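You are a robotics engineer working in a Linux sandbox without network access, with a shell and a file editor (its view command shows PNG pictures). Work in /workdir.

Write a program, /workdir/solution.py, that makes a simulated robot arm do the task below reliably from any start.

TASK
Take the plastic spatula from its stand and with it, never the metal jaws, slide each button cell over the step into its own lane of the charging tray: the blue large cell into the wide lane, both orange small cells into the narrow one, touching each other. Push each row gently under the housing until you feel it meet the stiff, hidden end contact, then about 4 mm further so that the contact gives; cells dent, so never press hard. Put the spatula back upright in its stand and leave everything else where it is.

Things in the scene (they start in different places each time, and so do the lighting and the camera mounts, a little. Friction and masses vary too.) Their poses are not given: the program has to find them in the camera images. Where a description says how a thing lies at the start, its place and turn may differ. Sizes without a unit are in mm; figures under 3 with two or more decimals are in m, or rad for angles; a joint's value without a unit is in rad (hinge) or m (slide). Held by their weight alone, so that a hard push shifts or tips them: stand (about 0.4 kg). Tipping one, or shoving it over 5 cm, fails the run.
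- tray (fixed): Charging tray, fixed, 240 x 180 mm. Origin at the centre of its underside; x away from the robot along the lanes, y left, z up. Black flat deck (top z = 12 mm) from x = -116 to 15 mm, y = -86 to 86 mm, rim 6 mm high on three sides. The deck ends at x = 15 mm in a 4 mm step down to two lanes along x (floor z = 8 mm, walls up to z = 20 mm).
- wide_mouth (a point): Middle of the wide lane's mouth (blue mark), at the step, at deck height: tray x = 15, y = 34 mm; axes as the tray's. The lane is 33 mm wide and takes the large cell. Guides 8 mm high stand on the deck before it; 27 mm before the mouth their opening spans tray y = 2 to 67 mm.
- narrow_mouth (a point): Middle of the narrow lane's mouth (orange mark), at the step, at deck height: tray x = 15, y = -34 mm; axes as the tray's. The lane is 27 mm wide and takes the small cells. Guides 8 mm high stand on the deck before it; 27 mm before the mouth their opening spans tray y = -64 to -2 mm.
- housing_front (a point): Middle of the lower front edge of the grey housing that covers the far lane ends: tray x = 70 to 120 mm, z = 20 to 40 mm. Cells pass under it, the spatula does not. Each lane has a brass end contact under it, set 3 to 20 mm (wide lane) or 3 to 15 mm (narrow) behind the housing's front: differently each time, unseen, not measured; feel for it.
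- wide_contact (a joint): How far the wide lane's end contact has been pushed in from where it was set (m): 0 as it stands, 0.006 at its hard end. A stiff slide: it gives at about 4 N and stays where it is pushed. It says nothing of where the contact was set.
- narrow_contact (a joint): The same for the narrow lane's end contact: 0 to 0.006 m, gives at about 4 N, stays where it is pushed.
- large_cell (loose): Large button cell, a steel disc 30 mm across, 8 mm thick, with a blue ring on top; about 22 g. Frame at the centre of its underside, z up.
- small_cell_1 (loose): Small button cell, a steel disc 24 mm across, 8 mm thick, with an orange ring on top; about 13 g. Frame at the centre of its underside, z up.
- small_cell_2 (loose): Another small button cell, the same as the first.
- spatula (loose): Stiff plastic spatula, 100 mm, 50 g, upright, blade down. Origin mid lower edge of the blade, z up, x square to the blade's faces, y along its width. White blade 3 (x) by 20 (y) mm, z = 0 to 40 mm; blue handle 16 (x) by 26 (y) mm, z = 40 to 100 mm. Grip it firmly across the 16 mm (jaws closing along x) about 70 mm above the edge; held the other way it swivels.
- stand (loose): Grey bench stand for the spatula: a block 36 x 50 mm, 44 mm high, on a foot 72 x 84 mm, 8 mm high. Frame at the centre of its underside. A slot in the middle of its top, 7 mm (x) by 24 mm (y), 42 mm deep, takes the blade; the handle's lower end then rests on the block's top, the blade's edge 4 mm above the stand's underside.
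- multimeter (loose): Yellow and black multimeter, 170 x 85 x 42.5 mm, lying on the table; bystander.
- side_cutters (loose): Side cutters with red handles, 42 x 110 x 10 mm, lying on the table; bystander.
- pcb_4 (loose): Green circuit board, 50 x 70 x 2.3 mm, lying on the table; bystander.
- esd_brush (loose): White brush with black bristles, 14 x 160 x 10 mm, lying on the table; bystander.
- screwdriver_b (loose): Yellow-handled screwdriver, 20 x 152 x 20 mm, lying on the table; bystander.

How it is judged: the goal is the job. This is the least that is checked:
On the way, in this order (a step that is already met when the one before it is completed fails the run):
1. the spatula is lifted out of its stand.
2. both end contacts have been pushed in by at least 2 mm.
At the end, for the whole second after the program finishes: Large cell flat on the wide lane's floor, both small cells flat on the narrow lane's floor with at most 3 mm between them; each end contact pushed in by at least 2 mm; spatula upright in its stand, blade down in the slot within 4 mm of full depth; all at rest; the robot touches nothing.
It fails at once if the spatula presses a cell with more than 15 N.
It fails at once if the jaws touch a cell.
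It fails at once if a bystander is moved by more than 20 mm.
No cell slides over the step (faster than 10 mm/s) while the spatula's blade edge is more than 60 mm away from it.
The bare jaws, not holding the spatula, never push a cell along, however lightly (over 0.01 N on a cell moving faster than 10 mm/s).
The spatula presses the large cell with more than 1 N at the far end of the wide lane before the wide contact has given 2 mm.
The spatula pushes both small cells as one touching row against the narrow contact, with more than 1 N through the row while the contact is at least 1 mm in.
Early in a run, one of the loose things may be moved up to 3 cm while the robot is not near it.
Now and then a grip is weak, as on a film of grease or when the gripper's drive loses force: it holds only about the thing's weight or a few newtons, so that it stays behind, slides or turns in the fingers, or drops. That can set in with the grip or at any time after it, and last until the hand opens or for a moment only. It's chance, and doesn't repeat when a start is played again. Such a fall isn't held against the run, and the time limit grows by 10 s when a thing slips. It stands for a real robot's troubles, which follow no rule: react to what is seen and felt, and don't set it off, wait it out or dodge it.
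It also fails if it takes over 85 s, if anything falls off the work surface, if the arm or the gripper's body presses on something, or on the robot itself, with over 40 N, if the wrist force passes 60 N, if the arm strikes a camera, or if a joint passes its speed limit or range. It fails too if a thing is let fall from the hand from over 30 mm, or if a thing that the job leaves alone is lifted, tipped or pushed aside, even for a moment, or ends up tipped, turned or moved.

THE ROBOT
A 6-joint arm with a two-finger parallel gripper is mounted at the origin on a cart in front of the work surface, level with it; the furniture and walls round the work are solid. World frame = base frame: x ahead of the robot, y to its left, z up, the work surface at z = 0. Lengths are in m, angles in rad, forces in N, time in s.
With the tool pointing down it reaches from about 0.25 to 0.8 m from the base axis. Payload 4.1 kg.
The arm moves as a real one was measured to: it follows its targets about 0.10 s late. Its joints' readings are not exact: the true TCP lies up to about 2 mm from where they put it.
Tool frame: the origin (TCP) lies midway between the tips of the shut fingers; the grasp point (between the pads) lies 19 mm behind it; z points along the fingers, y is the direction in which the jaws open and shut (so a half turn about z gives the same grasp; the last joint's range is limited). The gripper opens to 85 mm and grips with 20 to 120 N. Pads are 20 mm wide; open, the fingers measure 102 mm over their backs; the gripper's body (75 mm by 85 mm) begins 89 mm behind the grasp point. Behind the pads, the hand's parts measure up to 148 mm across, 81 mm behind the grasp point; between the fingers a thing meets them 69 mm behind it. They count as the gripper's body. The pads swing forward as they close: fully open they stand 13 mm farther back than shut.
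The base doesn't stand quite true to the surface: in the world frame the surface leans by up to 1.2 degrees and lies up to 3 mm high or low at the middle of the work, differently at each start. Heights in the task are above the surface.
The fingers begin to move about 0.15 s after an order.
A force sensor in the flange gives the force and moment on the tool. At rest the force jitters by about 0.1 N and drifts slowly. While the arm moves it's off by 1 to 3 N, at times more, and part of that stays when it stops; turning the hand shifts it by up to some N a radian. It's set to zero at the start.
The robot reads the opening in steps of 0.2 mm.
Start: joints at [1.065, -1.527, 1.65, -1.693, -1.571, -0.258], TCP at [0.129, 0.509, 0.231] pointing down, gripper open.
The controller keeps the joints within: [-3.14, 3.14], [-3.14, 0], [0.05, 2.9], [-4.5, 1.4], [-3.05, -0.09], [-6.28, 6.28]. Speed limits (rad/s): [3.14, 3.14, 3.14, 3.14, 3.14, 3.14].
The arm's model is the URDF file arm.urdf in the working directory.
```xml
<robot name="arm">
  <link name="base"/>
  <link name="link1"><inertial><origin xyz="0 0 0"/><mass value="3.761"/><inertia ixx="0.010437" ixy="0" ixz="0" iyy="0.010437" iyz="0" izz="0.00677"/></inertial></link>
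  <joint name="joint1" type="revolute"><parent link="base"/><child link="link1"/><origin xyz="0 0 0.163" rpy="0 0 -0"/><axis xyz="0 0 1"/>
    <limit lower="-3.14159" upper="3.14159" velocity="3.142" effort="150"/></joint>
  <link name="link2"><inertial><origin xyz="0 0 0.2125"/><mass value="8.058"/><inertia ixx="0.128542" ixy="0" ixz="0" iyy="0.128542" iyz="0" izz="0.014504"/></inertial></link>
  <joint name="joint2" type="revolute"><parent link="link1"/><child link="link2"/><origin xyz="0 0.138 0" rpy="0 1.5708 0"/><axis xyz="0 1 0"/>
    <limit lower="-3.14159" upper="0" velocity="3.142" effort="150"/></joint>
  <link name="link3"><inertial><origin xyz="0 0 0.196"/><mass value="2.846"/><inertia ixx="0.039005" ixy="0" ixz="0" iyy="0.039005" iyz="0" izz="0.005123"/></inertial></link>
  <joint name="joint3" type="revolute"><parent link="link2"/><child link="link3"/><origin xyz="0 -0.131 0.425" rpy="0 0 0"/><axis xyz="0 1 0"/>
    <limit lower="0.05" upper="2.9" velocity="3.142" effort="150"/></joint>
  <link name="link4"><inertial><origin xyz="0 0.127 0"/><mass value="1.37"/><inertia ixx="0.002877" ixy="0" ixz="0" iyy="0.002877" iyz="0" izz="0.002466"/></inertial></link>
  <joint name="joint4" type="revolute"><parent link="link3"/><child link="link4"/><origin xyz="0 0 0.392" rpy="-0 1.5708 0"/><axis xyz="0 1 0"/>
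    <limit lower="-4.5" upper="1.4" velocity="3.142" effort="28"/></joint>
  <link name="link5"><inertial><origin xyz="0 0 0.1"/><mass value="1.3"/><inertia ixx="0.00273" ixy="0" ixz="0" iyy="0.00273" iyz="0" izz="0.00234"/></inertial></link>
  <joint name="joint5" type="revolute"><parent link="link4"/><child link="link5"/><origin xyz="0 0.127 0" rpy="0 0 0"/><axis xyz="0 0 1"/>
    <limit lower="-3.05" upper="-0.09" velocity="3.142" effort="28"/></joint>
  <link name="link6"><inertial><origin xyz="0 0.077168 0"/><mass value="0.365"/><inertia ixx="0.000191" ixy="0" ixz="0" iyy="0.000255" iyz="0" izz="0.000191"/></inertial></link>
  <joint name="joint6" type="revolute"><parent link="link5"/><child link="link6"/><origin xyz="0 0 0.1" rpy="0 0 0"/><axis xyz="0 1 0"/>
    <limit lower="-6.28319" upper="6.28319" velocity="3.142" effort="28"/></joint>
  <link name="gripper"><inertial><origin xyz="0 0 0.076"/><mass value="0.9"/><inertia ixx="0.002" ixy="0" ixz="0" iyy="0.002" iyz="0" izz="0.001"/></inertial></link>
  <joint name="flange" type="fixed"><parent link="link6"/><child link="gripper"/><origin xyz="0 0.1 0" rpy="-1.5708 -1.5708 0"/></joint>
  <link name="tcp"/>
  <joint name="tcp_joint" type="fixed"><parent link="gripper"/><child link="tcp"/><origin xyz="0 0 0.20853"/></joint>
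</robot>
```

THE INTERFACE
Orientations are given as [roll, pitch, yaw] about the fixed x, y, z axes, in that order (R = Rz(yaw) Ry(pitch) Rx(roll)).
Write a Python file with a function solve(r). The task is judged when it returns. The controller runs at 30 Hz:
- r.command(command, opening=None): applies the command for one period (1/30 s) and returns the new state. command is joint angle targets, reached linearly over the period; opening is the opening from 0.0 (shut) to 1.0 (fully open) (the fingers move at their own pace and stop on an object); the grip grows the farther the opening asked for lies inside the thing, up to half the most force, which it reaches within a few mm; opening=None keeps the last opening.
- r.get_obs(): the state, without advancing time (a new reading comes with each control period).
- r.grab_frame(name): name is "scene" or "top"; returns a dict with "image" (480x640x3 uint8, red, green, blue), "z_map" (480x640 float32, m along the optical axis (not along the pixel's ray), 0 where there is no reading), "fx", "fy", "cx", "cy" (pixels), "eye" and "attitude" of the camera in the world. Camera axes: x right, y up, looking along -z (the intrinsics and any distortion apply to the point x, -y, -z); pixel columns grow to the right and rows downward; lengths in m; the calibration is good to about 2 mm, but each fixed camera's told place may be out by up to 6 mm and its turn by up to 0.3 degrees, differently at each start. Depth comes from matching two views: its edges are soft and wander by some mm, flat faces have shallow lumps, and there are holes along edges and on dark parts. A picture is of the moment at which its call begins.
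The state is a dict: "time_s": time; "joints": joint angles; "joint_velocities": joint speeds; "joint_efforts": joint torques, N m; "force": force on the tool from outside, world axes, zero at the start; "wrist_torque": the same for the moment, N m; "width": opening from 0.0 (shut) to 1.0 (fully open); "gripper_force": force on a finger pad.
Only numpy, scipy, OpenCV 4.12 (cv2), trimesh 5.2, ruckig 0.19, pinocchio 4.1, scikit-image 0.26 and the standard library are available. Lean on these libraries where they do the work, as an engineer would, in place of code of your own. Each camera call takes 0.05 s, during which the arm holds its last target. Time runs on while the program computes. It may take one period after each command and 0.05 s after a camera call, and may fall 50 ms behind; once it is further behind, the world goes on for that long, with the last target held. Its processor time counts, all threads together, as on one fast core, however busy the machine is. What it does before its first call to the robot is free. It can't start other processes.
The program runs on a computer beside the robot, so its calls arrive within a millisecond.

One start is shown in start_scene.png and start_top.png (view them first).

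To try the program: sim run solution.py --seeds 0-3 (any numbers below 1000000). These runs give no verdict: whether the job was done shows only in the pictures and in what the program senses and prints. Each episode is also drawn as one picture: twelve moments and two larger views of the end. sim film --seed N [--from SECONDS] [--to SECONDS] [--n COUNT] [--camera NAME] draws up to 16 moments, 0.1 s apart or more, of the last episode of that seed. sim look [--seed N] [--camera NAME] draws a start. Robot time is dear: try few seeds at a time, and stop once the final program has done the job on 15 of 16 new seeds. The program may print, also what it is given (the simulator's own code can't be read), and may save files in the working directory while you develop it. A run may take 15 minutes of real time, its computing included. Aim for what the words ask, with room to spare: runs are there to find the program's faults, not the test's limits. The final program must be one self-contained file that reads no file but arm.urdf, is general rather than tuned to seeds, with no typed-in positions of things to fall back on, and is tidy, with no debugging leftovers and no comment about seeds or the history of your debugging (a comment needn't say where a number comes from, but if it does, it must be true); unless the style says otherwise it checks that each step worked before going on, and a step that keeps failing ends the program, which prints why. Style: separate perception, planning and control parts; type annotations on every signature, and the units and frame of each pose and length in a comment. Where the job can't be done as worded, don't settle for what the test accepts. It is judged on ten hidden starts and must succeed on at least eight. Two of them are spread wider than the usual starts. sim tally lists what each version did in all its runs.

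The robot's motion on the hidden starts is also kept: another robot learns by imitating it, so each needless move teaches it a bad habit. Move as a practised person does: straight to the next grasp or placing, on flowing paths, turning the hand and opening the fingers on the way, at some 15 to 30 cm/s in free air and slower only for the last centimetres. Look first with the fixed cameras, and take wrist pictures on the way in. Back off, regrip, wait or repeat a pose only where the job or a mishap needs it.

View /workdir/start_scene.png

View /workdir/start_top.png

```bash
cd /workdir; ls -la; sim --help; sim run --help; sim film --help; sim look --help; nproc; which python python3; python3 --version
```

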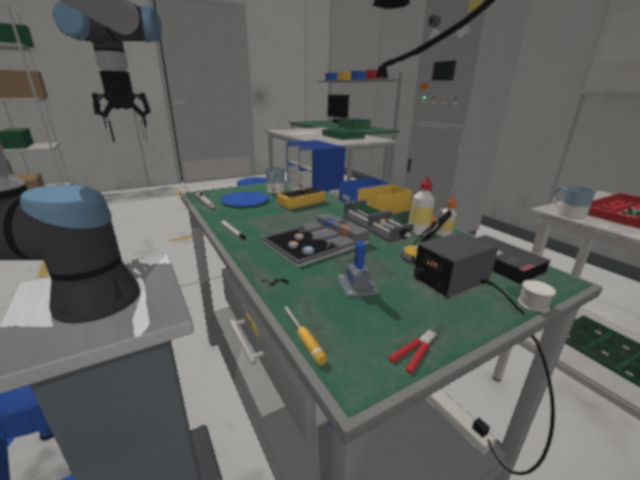

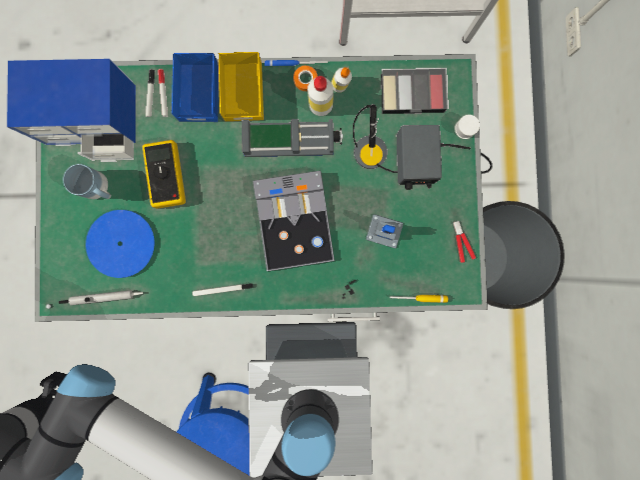

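```text
total 696
drwxr-xr-x  3 agent agent   4096 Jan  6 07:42 .
drwxr-xr-x 23 root  root    4096 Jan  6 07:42 ..
-rw-r--r--  1 agent agent   2854 Jan  1  1970 arm.urdf
drwxr-xr-x  2 agent agent   4096 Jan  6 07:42 pics
-rw-r--r--  1 agent agent 333440 Jan  1  1970 start_scene.png
-rw-r--r--  1 agent agent 356511 Jan  1  1970 start_top.png
usage: sim [-h] {run,look,film,tally} ...

positional arguments:
  {run,look,film,tally}

options:
  -h, --help            show this help message and exit
usage: sim run [-h] [--seeds SEEDS] [--film] program

positional arguments:
  program

options:
  -h, --help     show this help message and exit
  --seeds SEEDS
  --film
usage: sim film [-h] [--seed SEED] [--from START] [--to STOP] [--n N]
                [--camera CAMERA]

options:
  -h, --help       show this help message and exit
  --seed SEED
  --from START
  --to STOP
  --n N
  --camera CAMERA
usage: sim look [-h] [--seed SEED] [--camera CAMERA]

options:
  -h, --help       show this help message and exit
  --seed SEED
  --camera CAMERA
4
/bin/python
/bin/python3
Python 3.13.15
```

```bash
cd /workdir; mkdir -p data; cat > cap.py <<'E'
import numpy as np, pickle, os, time
def solve(r):
    d={'obs':r.get_obs()}
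    for n in ('top','scene'):
        d[n]=[r.grab_frame(n) for _ in range(4)]
    k=len(os.listdir('data'))
    pickle.dump(d,open(f'data/c{k:02d}.pkl','wb'))
    print(k,d['obs'])
    for n in ('top','scene'):
        print({a:b for a,b in d[n][0].items() if a not in('image','z_map')})
E
time sim run cap.py --seeds 0-7; ls data pics
```

```text
seed 0: ran (1.7 s)
  peaks (forces smoothed over 0.04 s; joint_speed as a share of its limit): {'wrist_N': 0.03, 'joint_speed': 0.0}
  printed:
    2 {'time_s': 0.0, 'joints': array([ 1.06488 , -1.527108,  1.649652, -1.693188, -1.5708  , -0.258168]), 'joint_velocities': array([ 0.00036972, -0.00019664, -0.00252444, -0.00040164, -0.00191249,
           -0.0003433 ]), 'joint_efforts': array([ 7.83885300e-03, -2.52911233e+01, -2.29128396e+01, -2.50241785e+00,
           -1.32182393e-02,  3.10514026e-03]), 'force': array([0., 0., 0.]), 'wrist_torque': array([-6.07989976e-05, -8.55461320e-04,  5.17477449e-04]), 'gripper_force': 0.0, 'width': 0.9994730679156908}
    {'fx': 518.3319626890489, 'fy': 518.3319626890489, 'cx': 322.203058148768, 'cy': 233.40042944509753, 'eye': array([ 0.39671496, -0.02750305,  1.35980957]), 'attitude': array([ 0.08049811,  0.00942917, -1.56812138])}
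    {'fx': 329.0307445474435, 'fy': 329.0307445474435, 'cx': 319.23708163569927, 'cy': 239.09974393848358, 'eye': array([ 0.1056447 , -0.72858105,  0.36058187]), 'attitude': array([ 1.19036143,  0.03593773, -0.51226295])}
seed 1: ran (1.7 s)
  peaks (forces smoothed over 0.04 s; joint_speed as a share of its limit): {'wrist_N': 0.03, 'joint_speed': 0.0}
  printed:
    1 {'time_s': 0.0, 'joints': array([ 1.064904, -1.527084,  1.649604, -1.693224, -1.570788, -0.258084]), 'joint_velocities': array([-1.84642891e-04,  3.54244164e-04, -1.16905888e-03,  1.48128944e-05,
            1.50815400e-03,  9.76867520e-04]), 'joint_efforts': array([-4.98814265e-01, -2.45416284e+01, -2.29858515e+01, -2.53231886e+00,
           -1.88071020e-02,  7.14394099e-03]), 'force': array([0., 0., 0.]), 'wrist_torque': array([0.00991528, 0.00660981, 0.00373619]), 'gripper_force': 0.0, 'width': 0.9994730679156908}
    {'fx': 518.3319626890489, 'fy': 518.3319626890489, 'cx': 322.203058148768, 'cy': 233.40042944509753, 'eye': array([ 0.41842865, -0.021575  ,  1.3537649 ]), 'attitude': array([ 0.03977888, -0.00694251, -1.58998391])}
    {'fx': 329.0307445474435, 'fy': 329.0307445474435, 'cx': 319.23708163569927, 'cy': 239.09974393848358, 'eye': array([ 0.12784362, -0.70573361,  0.37487447]), 'attitude': array([ 1.16791703,  0.01662736, -0.5196161 ])}
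seed 2: ran (1.7 s)
  peaks (forces smoothed over 0.04 s; joint_speed as a share of its limit): {'wrist_N': 0.03, 'joint_speed': 0.0}
  printed:
    3 {'time_s': 0.0, 'joints': array([ 1.06494 , -1.527084,  1.649628, -1.693188, -1.570824, -0.25806 ]), 'joint_velocities': array([-0.00061308, -0.00069406,  0.0007323 ,  0.00038569,  0.0011268 ,
           -0.00131928]), 'joint_efforts': array([ 1.28974157e-01, -2.54814888e+01, -2.28938724e+01, -2.49500634e+00,
           -9.13410792e-03, -5.46635733e-03]), 'force': array([0., 0., 0.]), 'wrist_torque': array([-0.00015221,  0.00144047,  0.00108625]), 'gripper_force': 0.0, 'width': 0.9994730679156908}
    {'fx': 518.3319626890489, 'fy': 518.3319626890489, 'cx': 322.203058148768, 'cy': 233.40042944509753, 'eye': array([ 0.37743322, -0.04974247,  1.38024827]), 'attitude': array([ 0.08101587,  0.01909046, -1.60015052])}
    {'fx': 329.0307445474435, 'fy': 329.0307445474435, 'cx': 319.23708163569927, 'cy': 239.09974393848358, 'eye': array([ 0.09955792, -0.729932  ,  0.36246291]), 'attitude': array([ 1.18117469e+00, -6.29793427e-04, -5.10849778e-01])}
seed 3: ran (1.7 s)
  peaks (forces smoothed over 0.04 s; joint_speed as a share of its limit): {'wrist_N': 0.02, 'joint_speed': 0.0}
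  printed:
    0 {'time_s': 0.0, 'joints': array([ 1.064916, -1.527096,  1.649592, -1.6932  , -1.570752, -0.258096]), 'joint_velocities': array([-0.00094888,  0.00064769,  0.0004747 ,  0.00036859, -0.00027766,
           -0.00054765]), 'joint_efforts': array([ 5.90011723e-01, -2.55237889e+01, -2.28891414e+01, -2.48486089e+00,
            2.51541785e-02, -1.12120244e-03]), 'force': array([0., 0., 0.]), 'wrist_torque': array([-0.00780575,  0.0012226 ,  0.00595052]), 'gripper_force': 0.0, 'width': 0.9994730679156908}
    {'fx': 518.3319626890489, 'fy': 518.3319626890489, 'cx': 322.203058148768, 'cy': 233.40042944509753, 'eye': array([ 0.37026224, -0.0389195 ,  1.37174604]), 'attitude': array([ 0.0837227 ,  0.00930143, -1.58317672])}
    {'fx': 329.0307445474435, 'fy': 329.0307445474435, 'cx': 319.23708163569927, 'cy': 239.09974393848358, 'eye': array([ 0.10305274, -0.71528248,  0.36441046]), 'attitude': array([ 1.19352407, -0.03940056, -0.48315517])}
seed 4: ran (1.7 s)
  peaks (forces smoothed over 0.04 s; joint_speed as a share of its limit): {'wrist_N': 0.03, 'joint_speed': 0.0}
  printed:
    4 {'time_s': 0.0, 'joints': array([ 1.064916, -1.527084,  1.649616, -1.693176, -1.570788, -0.258108]), 'joint_velocities': array([ 4.22594865e-05,  1.46372976e-04,  3.03570386e-04, -9.22943194e-04,
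           -1.35059666e-04,  1.75207061e-04]), 'joint_efforts': array([-3.63522090e-01, -2.45644675e+01, -2.29920472e+01, -2.53032740e+00,
           -2.41606290e-02, -4.15158399e-03]), 'force': array([0., 0., 0.]), 'wrist_torque': array([ 0.00138468, -0.00258981,  0.01211905]), 'gripper_force': 0.0, 'width': 0.9994730679156908}
    {'fx': 518.3319626890489, 'fy': 518.3319626890489, 'cx': 322.203058148768, 'cy': 233.40042944509753, 'eye': array([ 0.41407956, -0.02008419,  1.35306099]), 'attitude': array([ 0.07150381, -0.00987996, -1.60359843])}
    {'fx': 329.0307445474435, 'fy': 329.0307445474435, 'cx': 319.23708163569927, 'cy': 239.09974393848358, 'eye': array([ 0.12155602, -0.7009421 ,  0.39956325]), 'attitude': array([ 1.13064542,  0.00521429, -0.51685358])}
seed 5: ran (1.7 s)
  peaks (forces smoothed over 0.04 s; joint_speed as a share of its limit): {'wrist_N': 0.02, 'joint_speed': 0.0}
  printed:
    5 {'time_s': 0.0, 'joints': array([ 1.064916, -1.52712 ,  1.649604, -1.693248, -1.570776, -0.258144]), 'joint_velocities': array([ 5.18536960e-04,  1.57207495e-03, -9.22587877e-04, -1.17508058e-03,
           -6.29734259e-05, -1.28662298e-04]), 'joint_efforts': array([ 1.84515833e-02, -2.55414980e+01, -2.28981710e+01, -2.48694051e+00,
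           -2.65982756e-02,  3.58969746e-03]), 'force': array([0., 0., 0.]), 'wrist_torque': array([-0.01166326, -0.0041021 , -0.00099504]), 'gripper_force': 0.0, 'width': 0.9994730679156908}
    {'fx': 518.3319626890489, 'fy': 518.3319626890489, 'cx': 322.203058148768, 'cy': 233.40042944509753, 'eye': array([ 0.37314423, -0.04835902,  1.37818808]), 'attitude': array([ 0.08824412,  0.01495337, -1.59065168])}
    {'fx': 329.0307445474435, 'fy': 329.0307445474435, 'cx': 319.23708163569927, 'cy': 239.09974393848358, 'eye': array([ 0.11255209, -0.70305765,  0.35454508]), 'attitude': array([ 1.21766642,  0.0227449 , -0.53678187])}
seed 6: ran (1.7 s)
  peaks (forces smoothed over 0.04 s; joint_speed as a share of its limit): {'wrist_N': 0.02, 'joint_speed': 0.0}
  printed:
    6 {'time_s': 0.0, 'joints': array([ 1.064868, -1.52712 ,  1.649604, -1.693212, -1.570836, -0.258072]), 'joint_velocities': array([-0.00088841,  0.00120068,  0.00027851, -0.00053195, -0.00046484,
            0.00034079]), 'joint_efforts': array([-4.24582035e-01, -2.47656785e+01, -2.29683257e+01, -2.51478962e+00,
           -1.94818111e-02,  3.40001037e-03]), 'force': array([0., 0., 0.]), 'wrist_torque': array([ 0.00144259, -0.00780524,  0.005382  ]), 'gripper_force': 0.0, 'width': 0.9994730679156908}
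    {'fx': 518.3319626890489, 'fy': 518.3319626890489, 'cx': 322.203058148768, 'cy': 233.40042944509753, 'eye': array([ 0.4001124 , -0.04819672,  1.38381731]), 'attitude': array([ 0.06121047,  0.00657818, -1.54699993])}
    {'fx': 329.0307445474435, 'fy': 329.0307445474435, 'cx': 319.23708163569927, 'cy': 239.09974393848358, 'eye': array([ 0.1288761 , -0.69802322,  0.39616306]), 'attitude': array([ 1.16332759,  0.03242474, -0.5188543 ])}
seed 7: ran (1.7 s)
  peaks (forces smoothed over 0.04 s; joint_speed as a share of its limit): {'wrist_N': 0.02, 'joint_speed': 0.0}
  printed:
    7 {'time_s': 0.0, 'joints': array([ 1.06488 , -1.527084,  1.649604, -1.693248, -1.570788, -0.258132]), 'joint_velocities': array([-8.52427790e-04,  1.58546933e-05, -5.53946742e-05,  3.01309042e-04,
            7.36623254e-04, -1.08004783e-03]), 'joint_efforts': array([ 3.05596282e-01, -2.56778485e+01, -2.28775371e+01, -2.46879426e+00,
           -8.32924393e-03, -1.06620692e-02]), 'force': array([0., 0., 0.]), 'wrist_torque': array([ 0.00919789, -0.00320599, -0.00849245]), 'gripper_force': 0.0, 'width': 0.9994730679156908}
    {'fx': 518.3319626890489, 'fy': 518.3319626890489, 'cx': 322.203058148768, 'cy': 233.40042944509753, 'eye': array([ 0.38469186, -0.03604981,  1.34976486]), 'attitude': array([ 0.07221601, -0.01003473, -1.5867485 ])}
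    {'fx': 329.0307445474435, 'fy': 329.0307445474435, 'cx': 319.23708163569927, 'cy': 239.09974393848358, 'eye': array([ 0.08824818, -0.72364162,  0.34891194]), 'attitude': array([ 1.22871309,  0.01522199, -0.55137747])}
8 run
data:
c00.pkl
c01.pkl
c02.pkl
c03.pkl
c04.pkl
c05.pkl
c06.pkl
c07.pkl

pics:

real	0m33.044s
user	0m0.030s
sys	0m0.007s
```

```bash
cd /workdir; cat > v.py <<'E'
import numpy as np, pickle, cv2
ims=[]
for k in range(8):
    d=pickle.load(open(f'data/c{k:02d}.pkl','rb'))
    ims.append(d['top'][0]['image'][30:350,:,::-1])
cv2.imwrite('o1.png',np.vstack([np.hstack(ims[i:i+2]) for i in range(0,8,2)]))
d=pickle.load(open(f'data/c02.pkl','rb'))
f=d['top'][0]
a=cv2.resize(f['image'][160:290,240:420,::-1],None,fx=7,fy=7,interpolation=cv2.INTER_CUBIC)
z=f['z_map'][160:290,240:420]; m=np.median(z[z>0])
b=cv2.applyColorMap(np.clip((m+0.02-z)/0.1*255,0,255).astype(np.uint8),cv2.COLORMAP_TURBO); b[z==0]=0
cv2.imwrite('o2.png',np.vstack([a,cv2.resize(b,None,fx=7,fy=7,interpolation=cv2.INTER_NEAREST)]))
print(np.std(d['top'][0]['image'].astype(float)-d['top'][1]['image']), np.median(np.abs(d['top'][0]['z_map']-d['top'][1]['z_map'])))
E
python v.py
```

View /workdir/o1.png

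View /workdir/o2.png

```text
0.8943142464299345 0.0039542317
```

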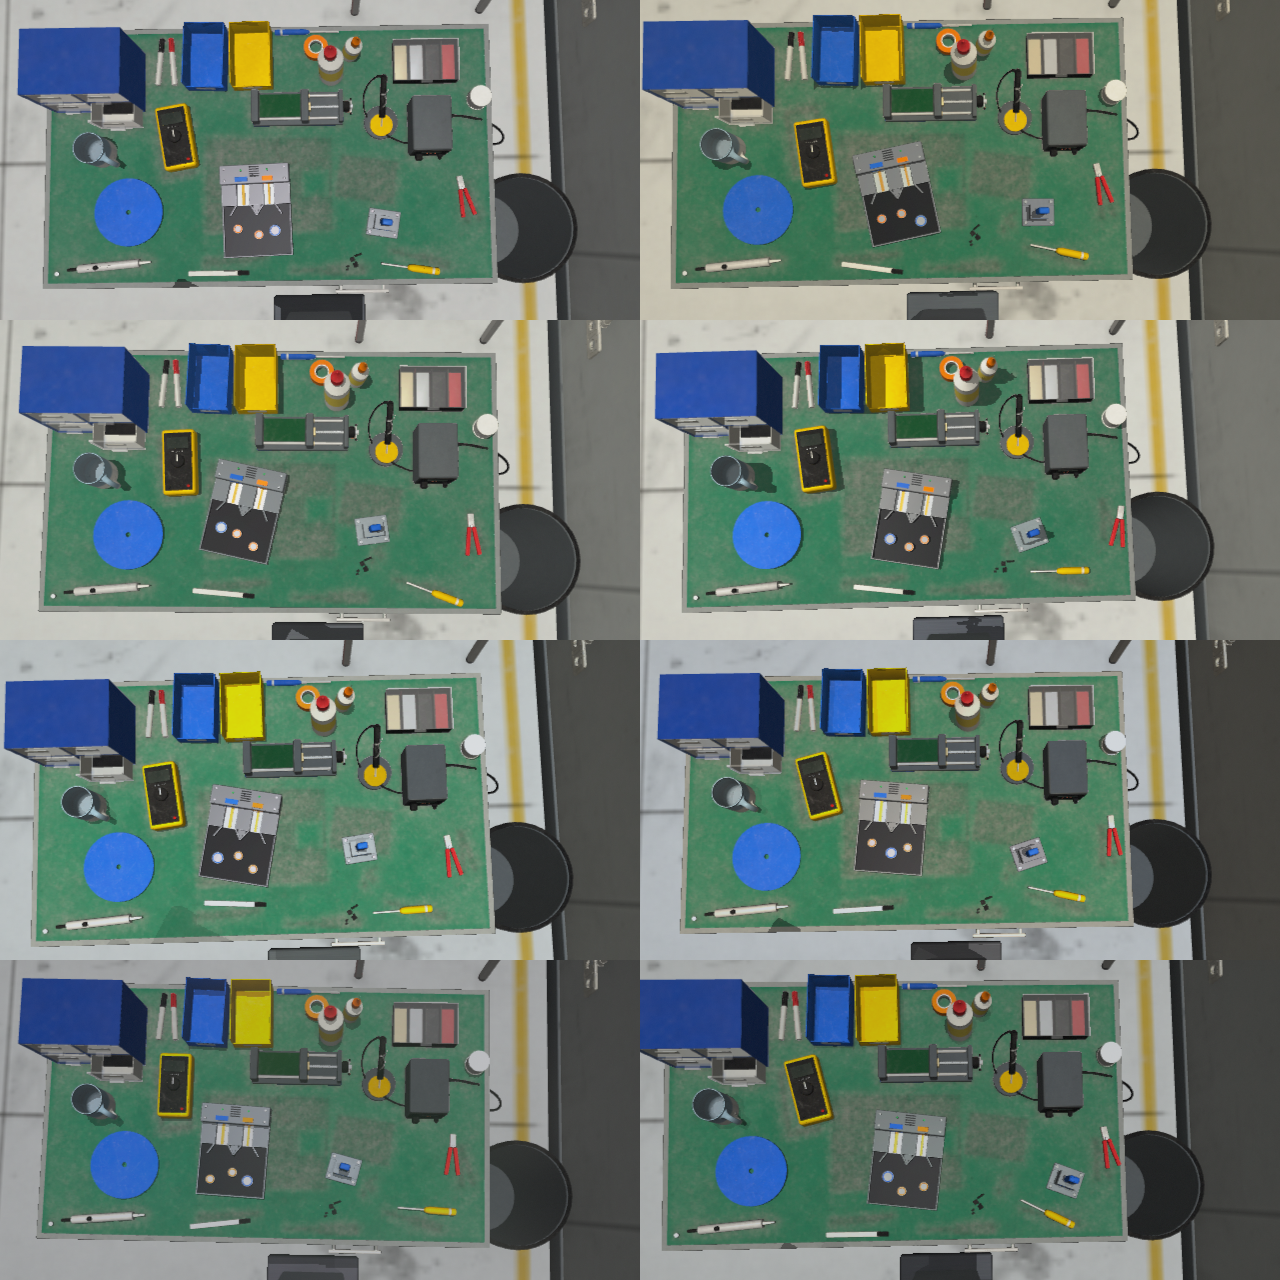

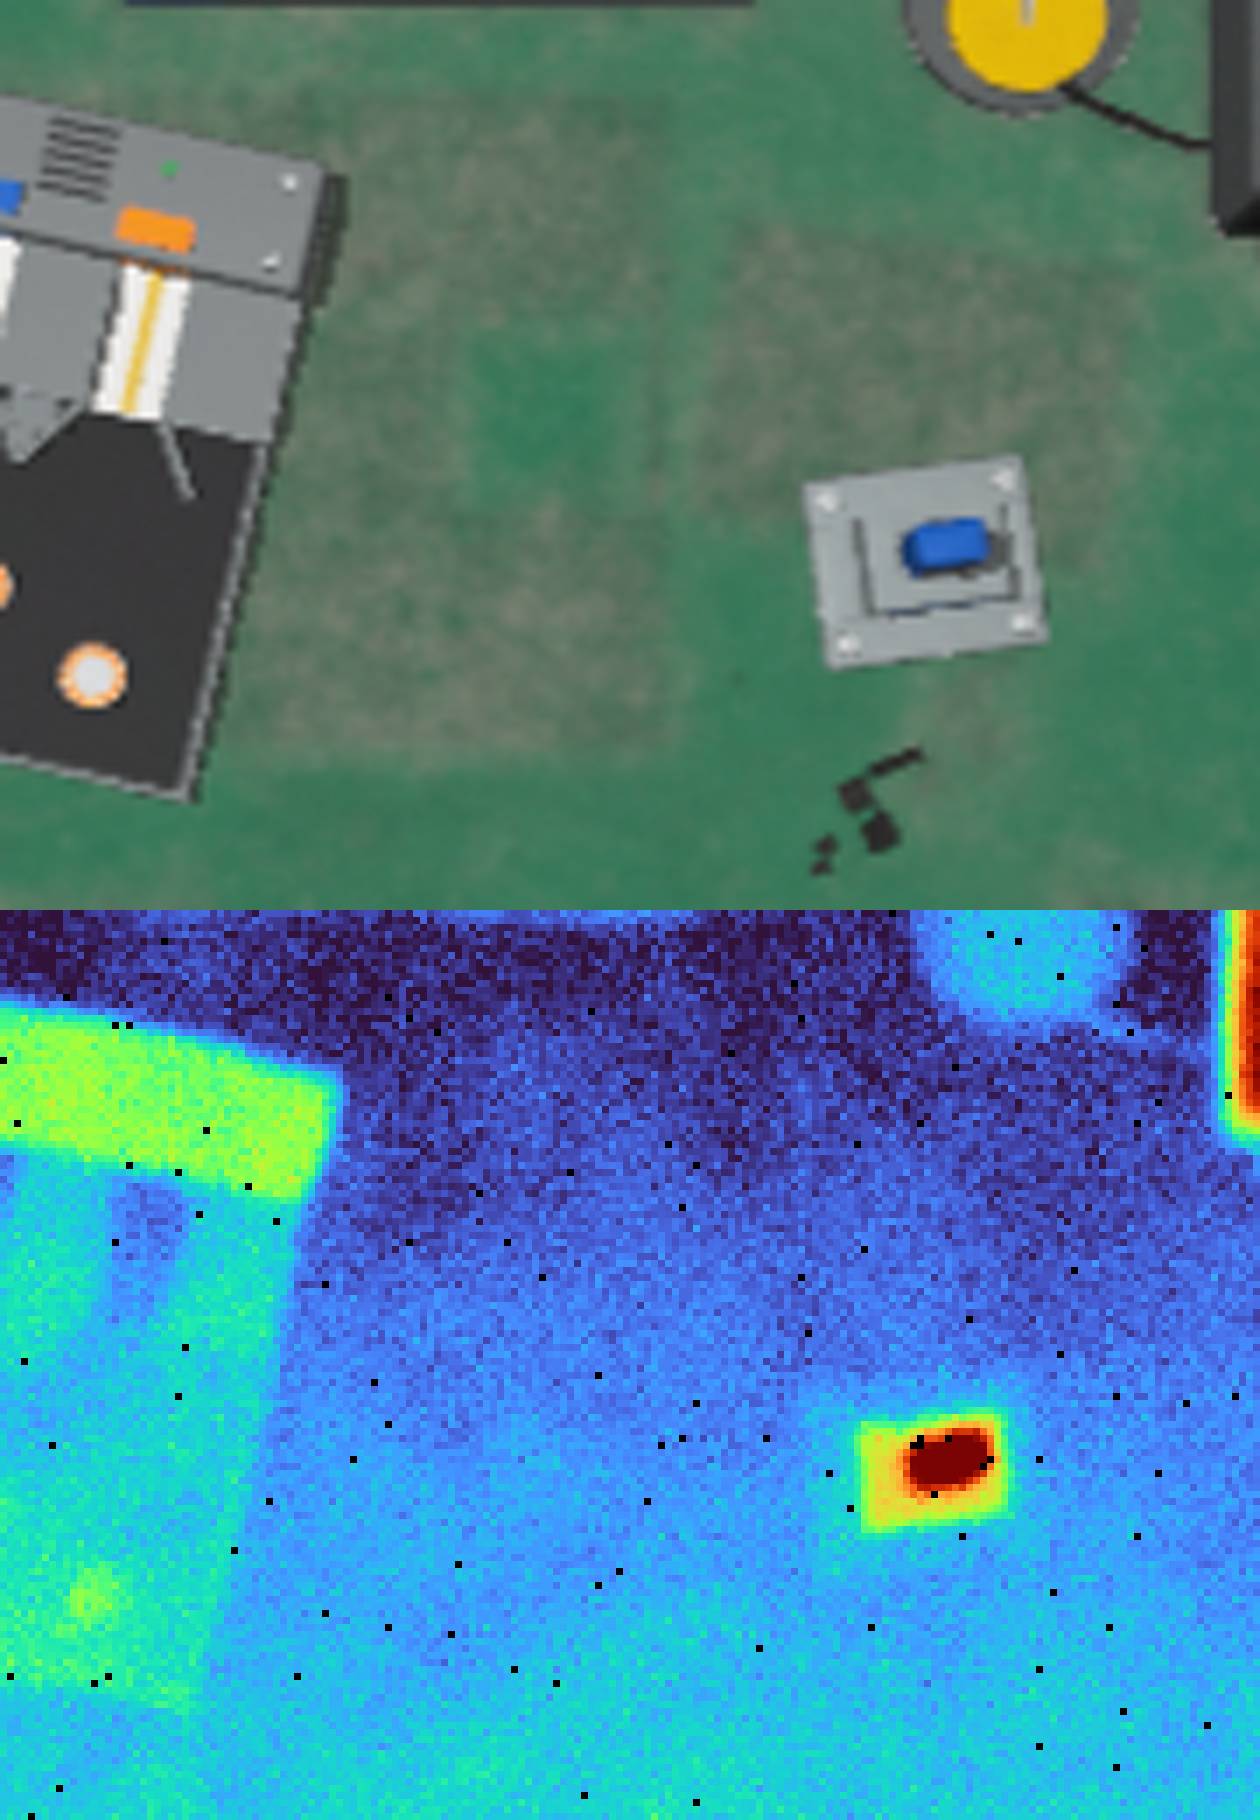

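```bash
cd /workdir; cat > v.py <<'E'
import numpy as np, pickle, cv2
from scipy.spatial.transform import Rotation as Ro
def cloud(f,z):
    v,u=np.mgrid[:480,:640]
    p=np.stack([(u-f['cx'])/f['fx']*z,-(v-f['cy'])/f['fy']*z,-z],-1)
    return p@Ro.from_euler('xyz',f['attitude']).as_matrix().T+f['eye']
out=[];out2=[]
for k in range(8):
    d=pickle.load(open(f'data/c{k:02d}.pkl','rb'))
    for n in('top','scene'):
        f=d[n][0]; zs=np.stack([g['z_map'] for g in d[n]]); z=zs.sum(0)/np.maximum((zs>0).sum(0),1)
        P=cloud(f,z); h=cv2.cvtColor(f['image'],cv2.COLOR_RGB2HSV)
        m=(h[...,0]>55)&(h[...,0]<90)&(h[...,1]>60)&(abs(P[...,2])<.03)&(z>0)&(abs(P[...,1])<.45)&(P[...,0]<.75)
        Q=P[m]
        for i in range(4):
            A=np.c_[Q[:,0]-.5,Q[:,1],np.ones(len(Q))]; c=np.linalg.lstsq(A,Q[:,2],rcond=None)[0]; e=Q[:,2]-A@c; Q=Q[abs(e)<2.5*e.std()]
        hh=P[...,2]-(c[0]*(P[...,0]-.5)+c[1]*P[...,1]+c[2])
        b=(h[...,0]>100)&(h[...,0]<120)&(h[...,1]>120)&(hh>.06)&(hh<.12)&(P[...,0]<.65)&(P[...,1]<0)&(P[...,0]>.3)
        print(k,n,np.degrees(c[:2]).round(2),(c[2]*1e3).round(1),(e.std()*1e3).round(1),(np.median(P[b],0)*1e3).round(1), (np.percentile(hh[b],90)*1e3).round(1))
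        if k==2:
            im=cv2.applyColorMap(np.clip((hh+.01)/.03*255,0,255).astype(np.uint8),cv2.COLORMAP_TURBO);im[z==0]=0; out2.append(im)
    if k in(0,2):
        out.append(cv2.resize(d['scene'][0]['image'][190:330,240:420,::-1],None,fx=5,fy=5,interpolation=cv2.INTER_CUBIC))
        out.append(cv2.resize(d['top'][0]['image'][160:300,180:360,::-1],None,fx=5,fy=5,interpolation=cv2.INTER_CUBIC))
cv2.imwrite('o1.png',np.vstack([np.hstack(out[:2]),np.hstack(out[2:])]))
cv2.imwrite('o2.png',np.hstack(out2))
E
python v.py
```

View /workdir/o1.png

View /workdir/o2.png

```text
0 top [1.  0.1] 1.5 1.9 [ 430.  -186.7   89.9] 100.0
0 scene [1.24 0.12] -2.9 0.8 [ 424.6 -190.3   77.7] 98.3
1 top [-0.95  0.16] -4.9 1.8 [ 448.5 -227.8   87.7] 100.4
1 scene [-0.93  0.1 ] 1.3 0.7 [ 448.7 -246.1   85.2] 99.0
2 top [-0.07  0.67] 2.6 1.8 [ 489.7 -144.1   93.5] 100.0
2 scene [-0.26  0.89] 9.1 0.7 [ 481.1 -156.4   89.6] 98.2
3 top [0.25 0.9 ] 7.8 1.8 [ 454.3 -202.2   92.9] 97.9
3 scene [0.23 1.02] 1.4 0.8 [ 442.9 -210.    79.7] 98.3
4 top [-0.86 -0.18] 5.9 1.7 [ 494.3 -129.9   99.1] 101.3
4 scene [-0.83 -0.29] 5.1 0.7 [ 493.7 -141.    89.3] 98.5
5 top [-0.08  0.97] -5.4 1.9 [ 464.4 -205.8   81.3] 100.3
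5 scene [-0.12  0.81] 0.7 0.8 [ 461.3 -212.8   80.2] 97.4
6 top [-0.71  0.09] 8.3 1.8 [471.4 -94.2 103.3] 101.6
6 scene [-0.75  0.14] 7.7 0.7 [ 467.1 -101.4   91.1] 98.4
7 top [0.87 0.96] 7.5 1.8 [ 433.  -317.5   89.8] 98.8
7 scene [0.43 0.99] 2.2 0.7 [ 422.4 -329.1   80.1] 99.8
```

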